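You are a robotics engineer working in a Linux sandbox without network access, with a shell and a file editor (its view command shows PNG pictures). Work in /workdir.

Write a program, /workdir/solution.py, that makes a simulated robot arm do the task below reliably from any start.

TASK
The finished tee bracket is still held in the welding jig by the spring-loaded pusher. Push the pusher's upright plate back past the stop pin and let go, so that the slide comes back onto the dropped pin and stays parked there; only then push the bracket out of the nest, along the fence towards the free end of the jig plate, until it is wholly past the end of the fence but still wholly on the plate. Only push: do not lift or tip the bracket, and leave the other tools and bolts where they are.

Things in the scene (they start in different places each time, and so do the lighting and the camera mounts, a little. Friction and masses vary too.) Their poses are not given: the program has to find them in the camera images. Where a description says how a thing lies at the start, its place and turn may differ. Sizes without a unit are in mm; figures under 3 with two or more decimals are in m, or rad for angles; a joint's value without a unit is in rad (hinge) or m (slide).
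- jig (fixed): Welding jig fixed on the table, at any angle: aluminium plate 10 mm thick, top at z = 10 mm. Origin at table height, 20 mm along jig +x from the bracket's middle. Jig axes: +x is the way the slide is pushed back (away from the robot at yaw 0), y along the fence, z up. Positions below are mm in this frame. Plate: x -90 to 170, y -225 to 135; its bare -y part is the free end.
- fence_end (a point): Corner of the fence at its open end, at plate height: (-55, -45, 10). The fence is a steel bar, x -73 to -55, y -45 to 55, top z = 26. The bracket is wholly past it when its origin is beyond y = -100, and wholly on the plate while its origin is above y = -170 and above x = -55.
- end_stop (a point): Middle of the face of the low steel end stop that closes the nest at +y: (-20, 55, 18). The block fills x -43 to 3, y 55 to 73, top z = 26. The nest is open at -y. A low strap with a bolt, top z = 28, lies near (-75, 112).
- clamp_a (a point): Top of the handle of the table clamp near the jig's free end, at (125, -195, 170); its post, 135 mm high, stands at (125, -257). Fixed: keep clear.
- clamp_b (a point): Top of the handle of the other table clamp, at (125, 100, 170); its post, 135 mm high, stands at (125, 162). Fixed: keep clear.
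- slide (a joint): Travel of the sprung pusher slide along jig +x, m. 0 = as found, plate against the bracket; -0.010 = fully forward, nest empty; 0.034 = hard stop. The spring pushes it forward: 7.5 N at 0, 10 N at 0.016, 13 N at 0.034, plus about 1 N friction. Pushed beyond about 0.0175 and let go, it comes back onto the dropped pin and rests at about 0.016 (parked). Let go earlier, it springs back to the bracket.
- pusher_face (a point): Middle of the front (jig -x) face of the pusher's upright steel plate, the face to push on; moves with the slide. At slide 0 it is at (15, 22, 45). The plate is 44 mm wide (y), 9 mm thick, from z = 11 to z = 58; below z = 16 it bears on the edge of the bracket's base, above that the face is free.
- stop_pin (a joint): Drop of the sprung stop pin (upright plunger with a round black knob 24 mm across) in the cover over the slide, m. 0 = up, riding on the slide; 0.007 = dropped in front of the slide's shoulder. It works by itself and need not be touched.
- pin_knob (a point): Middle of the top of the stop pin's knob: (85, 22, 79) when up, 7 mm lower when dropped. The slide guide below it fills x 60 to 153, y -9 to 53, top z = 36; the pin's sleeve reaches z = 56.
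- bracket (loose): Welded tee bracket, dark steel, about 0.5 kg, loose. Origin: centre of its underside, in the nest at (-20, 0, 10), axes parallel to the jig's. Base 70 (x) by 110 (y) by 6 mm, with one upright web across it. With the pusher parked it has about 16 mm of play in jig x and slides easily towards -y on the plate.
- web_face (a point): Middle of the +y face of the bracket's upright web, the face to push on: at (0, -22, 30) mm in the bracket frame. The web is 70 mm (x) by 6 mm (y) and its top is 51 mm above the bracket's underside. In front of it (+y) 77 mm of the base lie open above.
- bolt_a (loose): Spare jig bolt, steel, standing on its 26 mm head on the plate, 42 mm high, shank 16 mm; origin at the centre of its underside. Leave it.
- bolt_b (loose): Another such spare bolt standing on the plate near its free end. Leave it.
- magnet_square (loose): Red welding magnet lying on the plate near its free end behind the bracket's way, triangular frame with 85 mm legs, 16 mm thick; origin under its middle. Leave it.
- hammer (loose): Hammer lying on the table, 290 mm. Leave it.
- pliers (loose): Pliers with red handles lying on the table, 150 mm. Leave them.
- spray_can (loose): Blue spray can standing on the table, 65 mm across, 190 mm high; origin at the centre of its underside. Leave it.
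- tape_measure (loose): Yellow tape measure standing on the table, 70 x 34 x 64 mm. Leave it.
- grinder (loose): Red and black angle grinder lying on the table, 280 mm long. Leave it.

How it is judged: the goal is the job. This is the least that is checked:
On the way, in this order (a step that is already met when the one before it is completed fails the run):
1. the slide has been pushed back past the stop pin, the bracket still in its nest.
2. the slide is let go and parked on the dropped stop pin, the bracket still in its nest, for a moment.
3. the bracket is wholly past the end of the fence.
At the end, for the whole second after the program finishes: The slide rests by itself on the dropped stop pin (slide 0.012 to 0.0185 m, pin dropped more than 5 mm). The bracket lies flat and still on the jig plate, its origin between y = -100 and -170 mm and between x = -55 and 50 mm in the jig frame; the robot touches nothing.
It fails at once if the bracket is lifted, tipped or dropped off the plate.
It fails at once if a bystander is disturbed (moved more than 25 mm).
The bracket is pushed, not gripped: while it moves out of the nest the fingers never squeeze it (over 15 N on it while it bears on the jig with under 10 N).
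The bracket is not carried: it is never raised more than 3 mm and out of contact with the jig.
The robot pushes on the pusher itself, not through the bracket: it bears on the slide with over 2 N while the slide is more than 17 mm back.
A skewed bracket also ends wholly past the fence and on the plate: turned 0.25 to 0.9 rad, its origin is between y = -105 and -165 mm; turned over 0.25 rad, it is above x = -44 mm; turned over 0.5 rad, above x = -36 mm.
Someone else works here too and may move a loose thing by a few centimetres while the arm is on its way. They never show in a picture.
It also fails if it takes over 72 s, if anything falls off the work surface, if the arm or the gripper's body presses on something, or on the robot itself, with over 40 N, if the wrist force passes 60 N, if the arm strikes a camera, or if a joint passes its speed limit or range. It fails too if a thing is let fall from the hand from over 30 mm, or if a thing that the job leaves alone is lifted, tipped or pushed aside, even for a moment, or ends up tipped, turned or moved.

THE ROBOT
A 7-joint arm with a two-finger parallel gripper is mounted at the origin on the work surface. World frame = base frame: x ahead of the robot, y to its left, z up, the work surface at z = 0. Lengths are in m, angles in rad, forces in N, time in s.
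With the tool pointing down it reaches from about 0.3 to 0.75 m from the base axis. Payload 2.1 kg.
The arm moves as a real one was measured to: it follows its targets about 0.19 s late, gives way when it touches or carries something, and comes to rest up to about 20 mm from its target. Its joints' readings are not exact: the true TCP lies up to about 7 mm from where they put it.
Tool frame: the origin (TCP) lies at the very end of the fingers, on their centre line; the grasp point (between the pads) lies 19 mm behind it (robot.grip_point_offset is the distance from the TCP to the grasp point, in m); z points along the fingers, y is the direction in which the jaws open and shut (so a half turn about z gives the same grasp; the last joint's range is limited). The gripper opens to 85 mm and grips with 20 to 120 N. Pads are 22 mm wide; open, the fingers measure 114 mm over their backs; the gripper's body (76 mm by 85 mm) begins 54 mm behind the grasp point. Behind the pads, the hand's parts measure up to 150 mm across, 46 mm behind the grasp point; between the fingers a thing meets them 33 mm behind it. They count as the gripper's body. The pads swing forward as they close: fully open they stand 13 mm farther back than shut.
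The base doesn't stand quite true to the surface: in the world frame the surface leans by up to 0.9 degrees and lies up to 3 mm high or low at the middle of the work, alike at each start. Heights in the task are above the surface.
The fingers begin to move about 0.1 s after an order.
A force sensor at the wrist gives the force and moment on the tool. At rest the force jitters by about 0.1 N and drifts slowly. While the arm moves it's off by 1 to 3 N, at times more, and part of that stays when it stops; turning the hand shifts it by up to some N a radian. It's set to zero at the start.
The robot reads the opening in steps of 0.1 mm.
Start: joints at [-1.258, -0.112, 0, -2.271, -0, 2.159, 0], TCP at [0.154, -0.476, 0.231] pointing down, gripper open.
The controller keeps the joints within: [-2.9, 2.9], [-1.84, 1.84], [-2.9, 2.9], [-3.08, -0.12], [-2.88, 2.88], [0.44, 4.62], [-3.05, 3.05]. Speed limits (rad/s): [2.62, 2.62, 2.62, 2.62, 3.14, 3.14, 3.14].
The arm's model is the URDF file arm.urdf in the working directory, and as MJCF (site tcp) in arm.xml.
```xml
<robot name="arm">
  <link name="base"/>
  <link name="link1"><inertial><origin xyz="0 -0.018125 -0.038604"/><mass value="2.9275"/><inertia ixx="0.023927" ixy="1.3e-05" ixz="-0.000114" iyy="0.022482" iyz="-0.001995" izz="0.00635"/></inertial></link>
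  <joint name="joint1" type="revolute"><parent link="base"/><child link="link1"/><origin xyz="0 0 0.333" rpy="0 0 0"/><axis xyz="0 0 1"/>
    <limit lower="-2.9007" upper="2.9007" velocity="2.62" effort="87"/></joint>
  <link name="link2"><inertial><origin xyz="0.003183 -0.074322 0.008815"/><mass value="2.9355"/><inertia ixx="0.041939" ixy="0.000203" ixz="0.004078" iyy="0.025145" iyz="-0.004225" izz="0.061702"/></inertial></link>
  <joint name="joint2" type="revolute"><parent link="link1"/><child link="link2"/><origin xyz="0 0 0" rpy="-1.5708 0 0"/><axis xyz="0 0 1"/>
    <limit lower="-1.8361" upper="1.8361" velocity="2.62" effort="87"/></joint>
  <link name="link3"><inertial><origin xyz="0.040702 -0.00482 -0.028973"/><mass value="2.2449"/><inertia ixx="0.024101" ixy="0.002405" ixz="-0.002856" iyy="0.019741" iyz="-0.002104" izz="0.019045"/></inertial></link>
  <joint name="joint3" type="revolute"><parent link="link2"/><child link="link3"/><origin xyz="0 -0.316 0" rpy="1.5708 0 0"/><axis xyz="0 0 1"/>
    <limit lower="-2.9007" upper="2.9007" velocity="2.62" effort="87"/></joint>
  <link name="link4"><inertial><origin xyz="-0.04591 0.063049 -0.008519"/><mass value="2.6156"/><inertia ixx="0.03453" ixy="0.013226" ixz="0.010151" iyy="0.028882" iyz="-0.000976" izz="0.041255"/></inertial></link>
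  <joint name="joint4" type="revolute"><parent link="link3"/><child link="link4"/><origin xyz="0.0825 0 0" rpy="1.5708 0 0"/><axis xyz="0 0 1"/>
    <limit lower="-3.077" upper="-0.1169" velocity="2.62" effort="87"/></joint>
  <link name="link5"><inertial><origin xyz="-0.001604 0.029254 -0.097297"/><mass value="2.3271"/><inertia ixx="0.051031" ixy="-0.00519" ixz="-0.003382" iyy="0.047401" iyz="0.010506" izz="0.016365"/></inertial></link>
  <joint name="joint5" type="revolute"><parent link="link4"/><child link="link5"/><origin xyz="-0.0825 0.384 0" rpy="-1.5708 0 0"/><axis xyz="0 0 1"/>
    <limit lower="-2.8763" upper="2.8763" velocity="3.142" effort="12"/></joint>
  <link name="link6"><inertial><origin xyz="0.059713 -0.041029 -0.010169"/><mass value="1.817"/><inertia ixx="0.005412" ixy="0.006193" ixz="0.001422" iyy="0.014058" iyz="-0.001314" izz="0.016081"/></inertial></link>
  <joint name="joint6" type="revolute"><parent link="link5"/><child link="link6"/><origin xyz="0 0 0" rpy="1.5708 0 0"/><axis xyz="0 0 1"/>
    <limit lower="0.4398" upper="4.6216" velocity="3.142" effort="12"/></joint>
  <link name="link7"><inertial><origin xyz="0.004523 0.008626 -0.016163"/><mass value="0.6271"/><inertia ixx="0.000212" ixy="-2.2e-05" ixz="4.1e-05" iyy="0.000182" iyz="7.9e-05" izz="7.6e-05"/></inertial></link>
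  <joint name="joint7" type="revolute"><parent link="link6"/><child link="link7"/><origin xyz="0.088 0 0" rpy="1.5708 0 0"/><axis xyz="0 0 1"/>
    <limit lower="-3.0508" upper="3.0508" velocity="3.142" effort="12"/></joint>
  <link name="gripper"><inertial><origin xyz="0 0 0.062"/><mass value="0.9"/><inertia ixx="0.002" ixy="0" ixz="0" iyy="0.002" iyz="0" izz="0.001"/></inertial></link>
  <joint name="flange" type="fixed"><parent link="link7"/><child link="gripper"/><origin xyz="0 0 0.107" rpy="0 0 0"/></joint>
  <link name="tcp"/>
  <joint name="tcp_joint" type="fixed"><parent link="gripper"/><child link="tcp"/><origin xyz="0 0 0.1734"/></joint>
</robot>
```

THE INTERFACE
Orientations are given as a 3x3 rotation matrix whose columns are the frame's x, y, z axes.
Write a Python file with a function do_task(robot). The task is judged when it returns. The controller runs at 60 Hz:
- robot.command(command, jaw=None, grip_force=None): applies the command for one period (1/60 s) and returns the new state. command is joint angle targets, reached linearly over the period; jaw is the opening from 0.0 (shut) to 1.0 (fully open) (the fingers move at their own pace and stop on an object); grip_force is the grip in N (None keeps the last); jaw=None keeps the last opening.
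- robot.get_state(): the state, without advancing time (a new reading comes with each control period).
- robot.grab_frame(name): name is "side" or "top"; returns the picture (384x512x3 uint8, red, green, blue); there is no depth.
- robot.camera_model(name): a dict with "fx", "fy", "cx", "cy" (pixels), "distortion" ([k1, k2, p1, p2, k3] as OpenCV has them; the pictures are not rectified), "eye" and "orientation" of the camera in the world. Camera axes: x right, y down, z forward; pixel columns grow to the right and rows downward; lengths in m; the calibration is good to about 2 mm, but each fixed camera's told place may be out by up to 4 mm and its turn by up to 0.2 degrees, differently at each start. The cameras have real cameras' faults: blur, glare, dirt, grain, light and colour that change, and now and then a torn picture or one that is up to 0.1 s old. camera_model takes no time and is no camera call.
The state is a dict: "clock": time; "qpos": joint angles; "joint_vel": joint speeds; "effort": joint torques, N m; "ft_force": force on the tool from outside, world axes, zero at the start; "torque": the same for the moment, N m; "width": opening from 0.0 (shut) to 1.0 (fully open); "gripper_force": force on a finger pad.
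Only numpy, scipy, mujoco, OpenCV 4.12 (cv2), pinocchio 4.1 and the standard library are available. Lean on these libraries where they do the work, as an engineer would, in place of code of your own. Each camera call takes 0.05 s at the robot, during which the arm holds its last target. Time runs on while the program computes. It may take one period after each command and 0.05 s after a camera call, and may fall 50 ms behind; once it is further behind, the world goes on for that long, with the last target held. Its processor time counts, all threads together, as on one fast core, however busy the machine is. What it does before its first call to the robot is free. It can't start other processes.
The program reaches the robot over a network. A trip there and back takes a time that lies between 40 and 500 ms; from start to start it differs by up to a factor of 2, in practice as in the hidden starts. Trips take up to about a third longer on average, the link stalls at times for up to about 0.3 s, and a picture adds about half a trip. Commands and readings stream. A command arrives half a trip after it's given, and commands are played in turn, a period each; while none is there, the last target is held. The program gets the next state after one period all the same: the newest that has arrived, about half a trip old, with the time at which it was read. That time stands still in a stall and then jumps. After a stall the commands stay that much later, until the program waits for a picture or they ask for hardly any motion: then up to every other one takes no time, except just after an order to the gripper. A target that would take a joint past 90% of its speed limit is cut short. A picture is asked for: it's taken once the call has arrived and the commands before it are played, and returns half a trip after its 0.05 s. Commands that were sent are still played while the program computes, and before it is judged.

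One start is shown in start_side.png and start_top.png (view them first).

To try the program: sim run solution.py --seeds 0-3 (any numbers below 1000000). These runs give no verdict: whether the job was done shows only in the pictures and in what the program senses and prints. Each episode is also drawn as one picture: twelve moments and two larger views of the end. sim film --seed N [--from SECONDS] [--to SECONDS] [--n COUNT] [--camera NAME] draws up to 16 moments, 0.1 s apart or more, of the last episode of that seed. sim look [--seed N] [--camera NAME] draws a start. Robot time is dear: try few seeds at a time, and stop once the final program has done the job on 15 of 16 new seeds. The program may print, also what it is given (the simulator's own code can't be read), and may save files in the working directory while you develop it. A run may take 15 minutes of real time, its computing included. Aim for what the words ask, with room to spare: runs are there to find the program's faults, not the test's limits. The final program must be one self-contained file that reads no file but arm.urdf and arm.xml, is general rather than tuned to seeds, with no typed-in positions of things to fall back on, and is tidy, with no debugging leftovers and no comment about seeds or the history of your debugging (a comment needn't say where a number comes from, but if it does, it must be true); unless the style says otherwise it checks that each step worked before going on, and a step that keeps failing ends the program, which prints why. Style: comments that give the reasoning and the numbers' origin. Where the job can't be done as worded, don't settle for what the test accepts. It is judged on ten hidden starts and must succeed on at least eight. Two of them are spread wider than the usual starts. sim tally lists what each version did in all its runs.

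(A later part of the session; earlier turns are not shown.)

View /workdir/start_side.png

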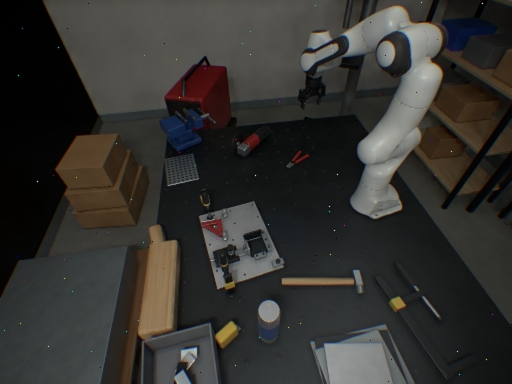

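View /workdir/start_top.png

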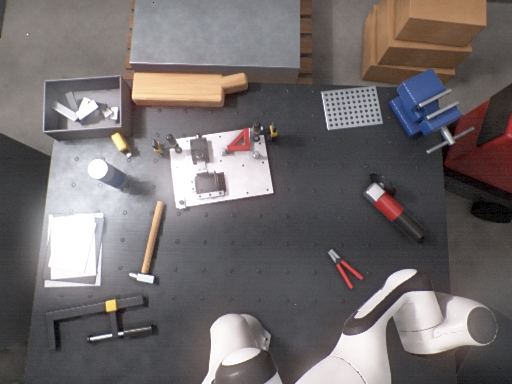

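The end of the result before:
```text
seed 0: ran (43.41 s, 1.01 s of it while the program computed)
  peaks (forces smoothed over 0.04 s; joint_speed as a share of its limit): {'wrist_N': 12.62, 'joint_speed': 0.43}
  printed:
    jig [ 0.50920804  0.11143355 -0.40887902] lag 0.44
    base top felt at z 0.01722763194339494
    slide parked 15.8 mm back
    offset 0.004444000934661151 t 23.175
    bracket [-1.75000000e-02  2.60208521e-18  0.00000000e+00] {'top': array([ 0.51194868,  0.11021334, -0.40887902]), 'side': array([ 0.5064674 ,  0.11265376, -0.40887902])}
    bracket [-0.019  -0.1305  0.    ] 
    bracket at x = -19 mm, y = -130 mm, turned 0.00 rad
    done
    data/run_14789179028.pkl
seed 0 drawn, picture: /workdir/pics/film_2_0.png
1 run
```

View /workdir/pics/film_2_0.png

```bash
cd /workdir; cat > dev/log.py <<'E'
import pickle,numpy as np,sys
np.set_printoptions(precision=1,suppress=True,linewidth=200,formatter={'float':'{:6.1f}'.format})
o=pickle.load(open(sys.argv[1],'rb'))
for i,(q,s,aim,b,p,f,r) in enumerate(o['log']):
    if i%int(sys.argv[2])==0: print('%5.2f'%s['clock'],'aim',aim*1e3,'pos',p*1e3,'bias',b[:3]*1e3,'F',f,'rot',r*1e3)
E
python dev/log.py data/run_14789179028.pkl 20
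```

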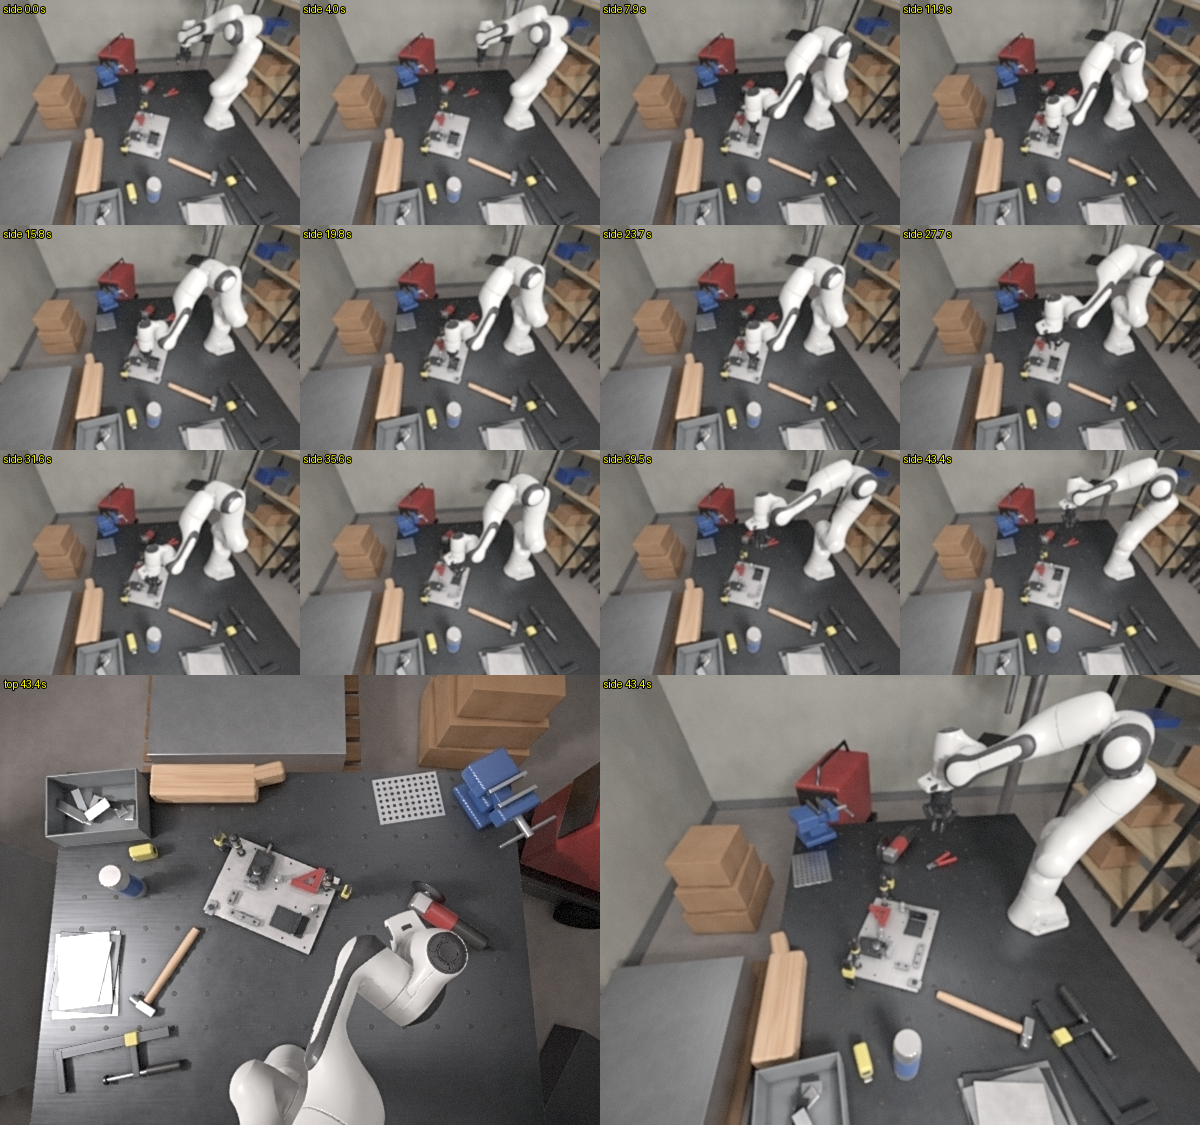

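```text
 2.65 aim [ -93.2 -679.3  229.2] pos [ -93.2 -679.3  229.2] bias [   0.0    0.0    0.0] F [  -0.2    0.1    0.1] rot [  -3.3   -2.9    0.0]
 2.98 aim [ -93.2 -679.3  245.2] pos [ -93.4 -679.1  228.9] bias [   0.0    0.0    0.0] F [   0.3    0.1    0.2] rot [  -3.7   -3.3    0.0]
 3.32 aim [ -92.2 -669.1  250.0] pos [ -92.8 -679.8  230.5] bias [   0.0    0.0    0.0] F [   0.1    0.1   -0.4] rot [  -1.2   -1.1   12.4]
 3.65 aim [ -84.6 -596.7  250.0] pos [ -91.0 -679.4  240.0] bias [   0.0    0.0    0.0] F [  -0.7   -0.8   -0.8] rot [   5.1    5.0   97.1]
 3.99 aim [ -71.9 -475.4  250.0] pos [ -78.6 -629.4  240.8] bias [   0.0    0.0    0.0] F [  -0.5   -1.2   -1.2] rot [  -1.9   -3.8  159.0]
 4.32 aim [ -56.6 -329.7  250.0] pos [ -60.9 -514.0  243.4] bias [   0.0    0.0    0.0] F [   0.5   -1.8    1.0] rot [  -7.4   -7.7  194.7]
 4.65 aim [ -41.4 -183.9  250.0] pos [ -48.3 -365.2  245.7] bias [   0.0    0.0    0.0] F [   0.9    0.6   -0.9] rot [  -0.4   -1.4  199.7]
 4.98 aim [ -28.6  -62.6  250.0] pos [ -50.3 -219.8  246.5] bias [   0.0    0.0    0.0] F [   0.4    0.4    0.4] rot [   8.9    4.3  170.9]
 5.31 aim [ -21.1    9.8  250.0] pos [ -46.0  -94.8  251.4] bias [   0.0    0.0    0.0] F [   0.6   -1.3    0.2] rot [  -9.0    8.8  109.4]
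 5.65 aim [ -20.0   20.0  240.9] pos [ -34.6   -6.5  247.4] bias [   0.0    0.0    0.0] F [  -1.3    0.1    0.7] rot [ -12.7   -5.0   14.2]
 5.98 aim [ -20.0   20.0  178.2] pos [ -27.3   18.1  240.6] bias [   0.0    0.0    0.0] F [   0.1    0.0    0.9] rot [ -10.9  -13.9  -14.1]
 6.32 aim [ -20.0   20.0  110.6] pos [ -22.3   19.2  198.5] bias [   0.0    0.0    0.0] F [  -1.4   -1.9    1.2] rot [ -10.9  -14.7  -11.9]
 6.64 aim [ -20.0   20.0   95.0] pos [ -23.7   18.4  123.4] bias [   0.0    0.0    0.0] F [  -1.2   -1.3   -0.8] rot [  -5.6  -20.1  -11.2]
 6.97 aim [ -20.0   20.0   95.0] pos [ -23.8   18.2   89.0] bias [   0.1    0.0    0.1] F [  -0.9   -0.2   -0.3] rot [  -1.3  -23.9  -10.6]
 7.32 aim [ -20.0   20.0   95.0] pos [ -23.3   18.7   89.2] bias [   1.4    0.6    2.3] F [  -0.7   -0.2    0.0] rot [  -2.6  -21.8  -10.8]
 7.64 aim [ -20.0   20.0   95.0] pos [ -22.2   19.1   89.5] bias [   2.5    1.0    4.5] F [  -0.5   -0.1   -0.2] rot [  -1.8  -15.9   -8.9]
 7.98 aim [ -20.0   20.0   95.0] pos [ -21.1   19.7   89.9] bias [   3.1    1.2    6.5] F [  -0.6    0.0   -0.0] rot [   0.1   -9.2   -5.2]
 8.31 aim [ -20.0   20.0   86.3] pos [ -20.3   20.0   91.5] bias [   3.4    1.3    6.8] F [   0.0   -0.0    0.2] rot [   0.6   -4.2   -2.2]
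 8.63 aim [ -20.0   20.0   74.8] pos [ -19.0   20.7   92.4] bias [   3.2    1.2    6.8] F [   0.1   -0.3   -0.0] rot [  -1.2    1.3   -0.2]
 8.98 aim [ -20.0   20.0   63.2] pos [ -19.4   20.2   83.9] bias [   2.9    1.0    6.8] F [  -0.0   -0.8    0.6] rot [  -2.3    4.3    0.8]
 9.32 aim [ -20.0   20.0   51.6] pos [ -19.8   19.9   71.8] bias [   2.8    1.0    6.8] F [   0.2   -0.1    0.3] rot [  -1.0    2.9    0.9]
 9.63 aim [ -20.0   20.0   40.0] pos [ -19.9   19.9   61.0] bias [   2.7    1.0    6.8] F [   0.7   -0.0    0.6] rot [  -0.3    1.8    0.8]
 9.98 aim [ -20.0   20.0   36.0] pos [ -20.1   19.8   50.6] bias [   2.7    1.0    6.8] F [  -0.3   -0.1    0.1] rot [   0.1    1.1    0.6]
10.30 aim [ -20.0   20.0   36.0] pos [ -20.6   19.5   41.1] bias [   2.8    1.1    6.2] F [  -0.2   -0.2    0.0] rot [   1.1   -0.3    0.4]
10.64 aim [ -20.0   20.0   36.0] pos [ -20.5   19.6   40.9] bias [   3.0    1.3    4.4] F [   0.2   -0.1    0.4] rot [   0.7    0.2    0.4]
10.98 aim [ -20.0   20.0   36.0] pos [ -20.3   19.7   40.3] bias [   3.1    1.4    2.5] F [   0.2   -0.1    0.3] rot [   0.1    0.8    0.4]
11.32 aim [ -16.0   20.0   36.0] pos [ -20.4   19.7   38.2] bias [   3.2    1.5    1.3] F [  -0.3   -0.2   -0.1] rot [   0.2    0.7    0.4]
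11.66 aim [ -10.7   20.0   36.0] pos [ -19.6   18.8   36.6] bias [   3.2    1.7    0.8] F [  -0.4   -0.2    0.2] rot [   0.5    1.2    2.4]
11.97 aim [  -5.4   20.0   36.0] pos [ -17.3   17.8   36.0] bias [   3.2    2.4    0.7] F [   0.5    0.0   -0.2] rot [   0.6    2.7    6.1]
12.32 aim [  -0.0   20.0   36.0] pos [ -11.9   19.6   35.9] bias [   3.2    3.0    0.7] F [  -0.5    0.1   -0.2] rot [  -1.4    6.8    9.2]
12.65 aim [   5.3   20.0   36.0] pos [  -6.6   21.6   35.5] bias [   3.2    2.7    0.9] F [  -0.5    0.3   -0.1] rot [  -3.3   10.7   12.0]
12.97 aim [  10.6   20.0   36.0] pos [  -0.9   23.2   35.1] bias [   3.2    1.8    1.1] F [  -0.1   -0.3   -0.1] rot [  -5.4   14.8   15.8]
13.30 aim [  16.0   20.0   36.0] pos [   5.5   23.6   34.8] bias [   3.2    0.4    1.5] F [  -0.5   -0.1   -0.5] rot [  -7.9   18.2   19.7]
13.65 aim [  21.3   20.0   36.0] pos [   8.5   22.7   34.8] bias [   3.2   -0.7    2.0] F [  -3.0    0.8    0.3] rot [  -2.2   11.3   10.5]
13.98 aim [  26.6   20.0   36.0] pos [   8.4   22.3   35.0] bias [   3.2   -1.7    2.4] F [  -5.6    1.1    1.1] rot [   6.4    0.3   -0.0]
14.31 aim [  31.9   20.0   36.0] pos [   8.5   22.0   35.1] bias [   3.2   -2.5    2.8] F [  -8.1    1.9    1.6] rot [  12.6   -7.9   -6.8]
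14.64 aim [  37.3   20.0   36.0] pos [   9.8   21.8   35.1] bias [   3.2   -3.2    3.1] F [  -9.5    2.4    1.7] rot [  14.5  -10.3   -9.8]
14.98 aim [  42.6   20.0   36.0] pos [  13.7   21.8   35.2] bias [   3.2   -3.9    3.4] F [ -10.1    2.9    1.3] rot [  11.6   -8.7   -8.8]
15.32 aim [  47.9   20.0   36.0] pos [  17.5   21.9   35.2] bias [   3.2   -4.6    3.7] F [ -10.6    3.5    1.4] rot [   7.5   -8.2   -6.1]
15.65 aim [  53.2   20.0   36.0] pos [  21.3   22.0   35.3] bias [   3.2   -5.3    4.0] F [ -11.0    3.5    1.4] rot [   3.7   -7.2   -3.7]
15.99 aim [  58.6   20.0   36.0] pos [  25.5   22.0   35.4] bias [   3.2   -6.1    4.3] F [ -11.3    4.5    0.7] rot [   0.9   -5.2   -2.2]
16.30 aim [  61.8   20.0   36.0] pos [  31.1   22.0   35.4] bias [   3.2   -6.5    4.4] F [ -11.4    4.0    1.3] rot [  -1.6   -1.8   -1.1]
16.63 aim [  61.8   20.0   36.0] pos [  34.3   22.0   35.5] bias [   3.2   -6.5    4.4] F [ -11.9    4.2    1.4] rot [  -1.6   -2.2   -0.8]
16.97 aim [  60.0   20.0   36.0] pos [  34.7   22.0   35.5] bias [   3.2   -6.7    4.5] F [ -11.9    4.4    1.5] rot [  -1.8   -2.5   -0.5]
17.32 aim [  48.4   20.0   36.0] pos [  34.6   22.1   35.5] bias [   3.2   -7.5    4.7] F [ -11.6    4.0    1.4] rot [  -1.9   -2.6   -0.5]
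17.65 aim [  36.8   20.0   36.0] pos [  34.2   22.1   35.3] bias [   3.2   -8.3    4.9] F [ -11.5    2.0    5.1] rot [  -1.6   -3.4   -0.9]
17.96 aim [  25.2   20.0   36.0] pos [  28.1   22.0   35.2] bias [   3.2   -9.0    5.2] F [  -9.9    3.7    4.8] rot [  -0.4   -8.5   -5.9]
18.27 aim [  13.6   20.0   36.0] pos [  24.1   21.7   34.9] bias [   3.2   -9.7    5.5] F [  -3.0    1.9    1.3] rot [  -3.9   -5.6   -9.1]
18.63 aim [   2.0   20.0   36.0] pos [  21.4   13.8   31.2] bias [   3.2   -8.8    6.7] F [  -0.6   -0.0    0.3] rot [  -4.8    0.8   -1.8]
18.99 aim [  -9.6   20.0   36.0] pos [  13.4   10.8   32.3] bias [   3.2   -5.7    8.3] F [   0.3    0.0   -0.4] rot [  -4.8    0.8   -5.6]
19.30 aim [ -20.0   20.0   36.0] pos [   2.1   13.4   34.1] bias [   3.2   -2.9    9.3] F [  -0.8   -0.3   -0.2] rot [  -3.8   -0.6   -7.0]
19.66 aim [ -20.0   20.0   36.0] pos [ -10.5   17.0   35.7] bias [   3.2   -2.9    9.3] F [   0.2    0.4   -0.2] rot [  -1.7   -1.1   -4.5]
19.96 aim [ -20.0   20.0   33.2] pos [ -14.9   17.7   36.6] bias [   1.6   -2.3    9.3] F [   0.3   -0.2    0.1] rot [  -1.4   -1.0   -4.2]
20.32 aim [ -20.0   20.0   29.2] pos [ -15.9   17.4   35.7] bias [  -0.2   -1.3    9.3] F [   0.4   -0.2    0.2] rot [  -1.9   -0.3   -2.6]
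20.64 aim [ -20.0   20.0   25.2] pos [ -18.7   17.7   33.8] bias [  -1.2   -0.4    9.3] F [   0.9    0.1    0.0] rot [  -1.7    0.8   -1.2]
20.98 aim [ -20.0   20.0   21.2] pos [ -20.9   17.9   32.3] bias [  -1.2    0.5    9.3] F [   0.4   -0.2   -0.0] rot [  -1.7    1.9   -0.3]
21.32 aim [ -20.0   20.0   17.3] pos [ -22.0   17.9   30.9] bias [  -0.6    1.3    9.3] F [   0.6    0.2    0.4] rot [  -1.9    2.7    0.1]
21.62 aim [ -20.0   20.0   13.3] pos [ -22.5   17.9   27.4] bias [   0.2    2.0    9.3] F [   0.4    0.5   -0.0] rot [  -1.4    2.2    0.3]
21.98 aim [ -20.0   20.0    9.3] pos [ -23.0   17.6   23.0] bias [   1.3    2.9    9.3] F [   0.4    0.3    0.8] rot [  -0.6    1.4    0.2]
22.15 aim [ -20.0   20.0    5.3] pos [ -23.2   17.4   20.7] bias [   2.5    3.9    9.3] F [   0.1    0.1   -0.1] rot [  -0.4    1.1    0.2]
22.64 aim [ -20.0   20.0    5.7] pos [ -23.4   17.2   17.2] bias [   3.2    4.5    9.3] F [  -1.3   -1.4    4.6] rot [  -0.2    1.0    0.2]
22.98 aim [ -20.0   20.0   28.5] pos [ -23.4   17.2   17.2] bias [   3.2    4.5    9.3] F [  -1.4   -1.3    4.7] rot [  -0.2    1.0    0.3]
23.32 aim [ -20.0   20.0   41.3] pos [ -21.7   18.7   18.5] bias [   3.2    4.5    9.3] F [  -0.2   -0.2    0.1] rot [  -2.7    4.1    0.1]
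23.62 aim [ -20.0   20.0   97.4] pos [ -14.9   24.3   31.4] bias [   3.2    4.5    9.3] F [   1.1    0.3    0.1] rot [ -14.3   18.4   -0.1]
23.94 aim [ -20.0   20.0  169.2] pos [ -14.7   24.6   49.3] bias [   3.2    4.5    9.3] F [   1.1   -0.5   -1.4] rot [ -12.1   15.7   -0.3]
24.32 aim [ -20.0   20.0  200.0] pos [ -12.0   27.1  126.5] bias [   3.2    4.5    9.3] F [  -0.4    0.4   -1.8] rot [ -12.1   15.5   -0.6]
25.73 aim [ -19.9   19.9  200.0] pos [ -14.6   25.1  200.5] bias [   3.2    4.5    9.3] F [   0.3    0.0   -0.1] rot [ -15.5   18.9   32.6]
26.08 aim [ -18.7   19.1  200.0] pos [ -14.9   25.4  200.5] bias [   3.2    4.5    9.3] F [   0.4   -0.2    0.3] rot [ -18.0   16.8  296.8]
26.41 aim [ -16.8   17.7  200.0] pos [ -15.7   26.4  200.5] bias [   3.2    4.5    9.3] F [   1.1   -0.8    0.3] rot [ -20.9   13.6  642.8]
26.72 aim [ -14.9   16.3  200.0] pos [ -15.7   26.4  200.6] bias [   3.2    4.5    9.3] F [  -0.1   -0.2    0.1] rot [ -21.9   12.3  772.2]
26.92 aim [ -13.4   15.3  200.0] pos [ -15.4   26.1  200.5] bias [   3.2    4.5    9.3] F [  -0.1    0.3   -0.5] rot [ -22.4   11.6  843.4]
27.39 aim [ -13.1   15.0  197.2] pos [ -13.9   24.2  200.6] bias [   3.2    4.5    9.3] F [   0.2   -0.3   -0.6] rot [ -18.5   16.2  364.0]
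27.73 aim [ -13.1   15.0  134.2] pos [ -13.6   23.8  200.5] bias [   3.2    4.5    9.3] F [   0.3   -0.9   -0.4] rot [ -16.0   18.4   91.6]
28.06 aim [ -13.1   15.0   95.0] pos [ -14.8   22.8  195.7] bias [   3.2    4.5    9.3] F [   1.0   -0.5    2.1] rot [ -10.0   12.3   35.8]
28.40 aim [ -13.1   15.0   95.0] pos [ -16.7   21.1  128.5] bias [   3.2    4.5    9.3] F [   0.5   -0.3    0.3] rot [  -0.6    2.3   34.1]
28.75 aim [ -13.1   15.0   95.0] pos [ -17.2   20.6   95.9] bias [   4.4    2.8    3.3] F [   0.2   -0.9    0.3] rot [   6.2   -5.1   34.0]
29.08 aim [ -13.1   15.0   95.0] pos [ -16.5   21.0   96.1] bias [   5.9    0.6    2.9] F [   0.6   -0.6    0.5] rot [   4.4   -2.9   31.3]
29.42 aim [ -13.1   15.0   95.0] pos [ -14.0   19.7   96.5] bias [   6.7   -1.6    2.4] F [   0.0    0.0    0.0] rot [   1.9    0.0   18.4]
29.75 aim [ -13.1   15.0   83.4] pos [ -12.2   17.6   96.2] bias [   6.7   -3.0    2.4] F [   0.0    0.3   -0.8] rot [   0.8    1.4    6.6]
30.07 aim [ -13.1   15.0   71.9] pos [ -11.8   15.6   93.2] bias [   6.3   -3.6    2.4] F [   0.1    0.4   -0.1] rot [  -0.6    3.2   -1.2]
30.40 aim [ -13.1   15.0   60.3] pos [ -12.4   14.0   81.4] bias [   5.9   -3.5    2.4] F [   0.5    0.5   -0.5] rot [   0.0    2.7   -4.7]
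30.74 aim [ -13.1   15.0   48.7] pos [ -12.7   13.5   69.4] bias [   5.7   -3.0    2.4] F [  -0.4    0.0    0.0] rot [   0.8    2.0   -5.2]
31.08 aim [ -13.1   15.0   37.2] pos [ -12.8   13.4   57.8] bias [   5.6   -2.4    2.4] F [  -0.0    0.0   -0.2] rot [   1.4    1.5   -5.2]
31.41 aim [ -13.1   15.0   36.0] pos [ -12.9   13.3   46.4] bias [   5.6   -2.4    2.4] F [   0.0    0.0   -0.1] rot [   1.8    1.3   -5.3]
31.75 aim [ -13.1   10.4   36.0] pos [ -13.3   12.9   36.6] bias [   5.6   -2.3    1.9] F [  -0.2    0.4   -0.4] rot [   2.7    0.3   -5.4]
32.06 aim [ -13.1   -1.3   36.0] pos [ -12.8   12.3   36.2] bias [   5.7   -2.3    1.8] F [  -0.2    0.6   -0.2] rot [   2.5    0.6   -3.7]
32.42 aim [ -13.1  -12.9   36.0] pos [ -11.2    6.7   34.4] bias [   5.2   -2.3    2.0] F [  -0.4    0.4   -0.4] rot [   2.9    0.3   -0.4]
32.73 aim [ -13.1  -24.5   36.0] pos [  -9.3   -4.3   30.4] bias [   4.2   -2.3    3.3] F [   0.1    0.2   -0.1] rot [   4.6   -1.1    0.4]
33.08 aim [ -13.1  -36.1   36.0] pos [  -8.6  -15.0   28.2] bias [   2.6   -2.3    6.1] F [  -0.1    1.2   -1.1] rot [   4.7   -1.2   -0.8]
33.39 aim [ -13.1  -47.8   36.0] pos [  -9.2  -24.5   29.5] bias [   1.0   -2.3    8.8] F [   0.8    1.2   -1.0] rot [   3.3    0.5   -2.5]
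33.75 aim [ -13.1  -59.4   36.0] pos [ -10.6  -37.3   32.9] bias [  -0.2   -2.3   10.6] F [   0.5    1.4   -1.0] rot [   2.4    1.3   -3.4]
34.08 aim [ -13.1  -71.0   36.0] pos [ -11.9  -48.8   35.7] bias [  -0.9   -2.3   11.2] F [   0.6    1.0   -0.5] rot [   2.0    1.6   -3.7]
34.39 aim [ -13.1  -82.6   36.0] pos [ -12.8  -60.4   37.3] bias [  -1.1   -2.3   11.0] F [   0.5    1.0   -1.1] rot [   1.9    1.6   -3.6]
34.75 aim [ -13.1  -94.3   36.0] pos [ -13.4  -73.0   37.6] bias [  -1.1   -2.3   10.4] F [   0.4    1.2   -0.7] rot [   2.3    1.0   -3.2]
35.08 aim [ -13.1 -105.9   36.0] pos [ -13.6  -85.0   37.6] bias [  -0.9   -2.3    9.8] F [   0.5    1.3   -1.4] rot [   2.1    0.3   -2.9]
35.42 aim [ -13.1 -117.5   36.0] pos [ -13.5  -96.1   37.6] bias [  -0.8   -2.3    9.2] F [   0.1    1.3   -0.0] rot [   0.7   -0.3   -1.8]
35.76 aim [ -13.1 -129.1   36.0] pos [ -13.3 -107.8   37.6] bias [  -0.6   -2.3    8.6] F [   0.1    1.5   -0.3] rot [  -0.8   -0.7   -0.9]
36.08 aim [ -13.1 -140.8   36.0] pos [ -13.3 -118.7   37.6] bias [  -0.6   -2.3    8.0] F [  -0.0    1.6    0.8] rot [  -1.6   -1.0   -0.9]
36.42 aim [ -13.1 -146.0   36.0] pos [ -13.1 -130.4   37.6] bias [  -0.5   -2.3    7.8] F [  -0.3    1.2    0.5] rot [  -2.1   -0.7   -0.7]
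36.74 aim [ -13.1 -146.0   36.0] pos [ -12.8 -141.4   37.6] bias [  -0.5   -2.7    7.6] F [  -0.2    1.3    0.4] rot [  -2.4   -0.2   -0.1]
37.08 aim [ -13.1 -128.0   36.0] pos [ -12.8 -143.7   37.6] bias [  -0.6   -2.8    7.6] F [   0.3    1.5    0.8] rot [  -2.4   -0.1    0.8]
37.41 aim [ -13.1 -117.4   40.1] pos [ -12.9 -143.6   37.6] bias [  -0.6   -2.8    7.6] F [   0.3    0.8    0.2] rot [  -2.5    0.0    0.6]
37.73 aim [ -13.1 -117.4   87.1] pos [ -17.5 -131.4   37.8] bias [  -0.6   -2.8    7.6] F [  -0.1   -0.3   -0.4] rot [  -4.5   -0.1  -24.2]
38.08 aim [ -13.1 -117.4  159.9] pos [ -13.5 -124.6   47.3] bias [  -0.6   -2.8    7.6] F [  -0.6    0.4   -1.0] rot [  -9.8   12.0  -30.6]
38.41 aim [ -13.1 -117.4  225.3] pos [  -8.9 -122.1  104.3] bias [  -0.6   -2.8    7.6] F [   0.4   -0.9   -0.2] rot [ -11.2   12.1  -30.2]
38.74 aim [ -13.1 -117.6  250.0] pos [  -9.2 -121.6  184.8] bias [  -0.6   -2.8    7.6] F [   0.4    0.5   -1.3] rot [ -15.0   17.2  -29.5]
39.08 aim [ -14.7 -204.8  250.0] pos [ -10.6 -121.8  239.8] bias [  -0.6   -2.8    7.6] F [   0.0    0.3    0.0] rot [ -18.1   22.5  -29.3]
39.41 aim [ -17.5 -351.9  250.0] pos [ -10.2 -135.0  249.5] bias [  -0.6   -2.8    7.6] F [  -1.0    2.4    0.2] rot [ -20.8   13.7   -8.9]
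39.73 aim [ -18.8 -419.0  250.0] pos [  -3.2 -254.1  249.4] bias [  -0.6   -2.8    7.6] F [   1.5    2.3   -0.3] rot [ -20.1    5.7   10.2]
```

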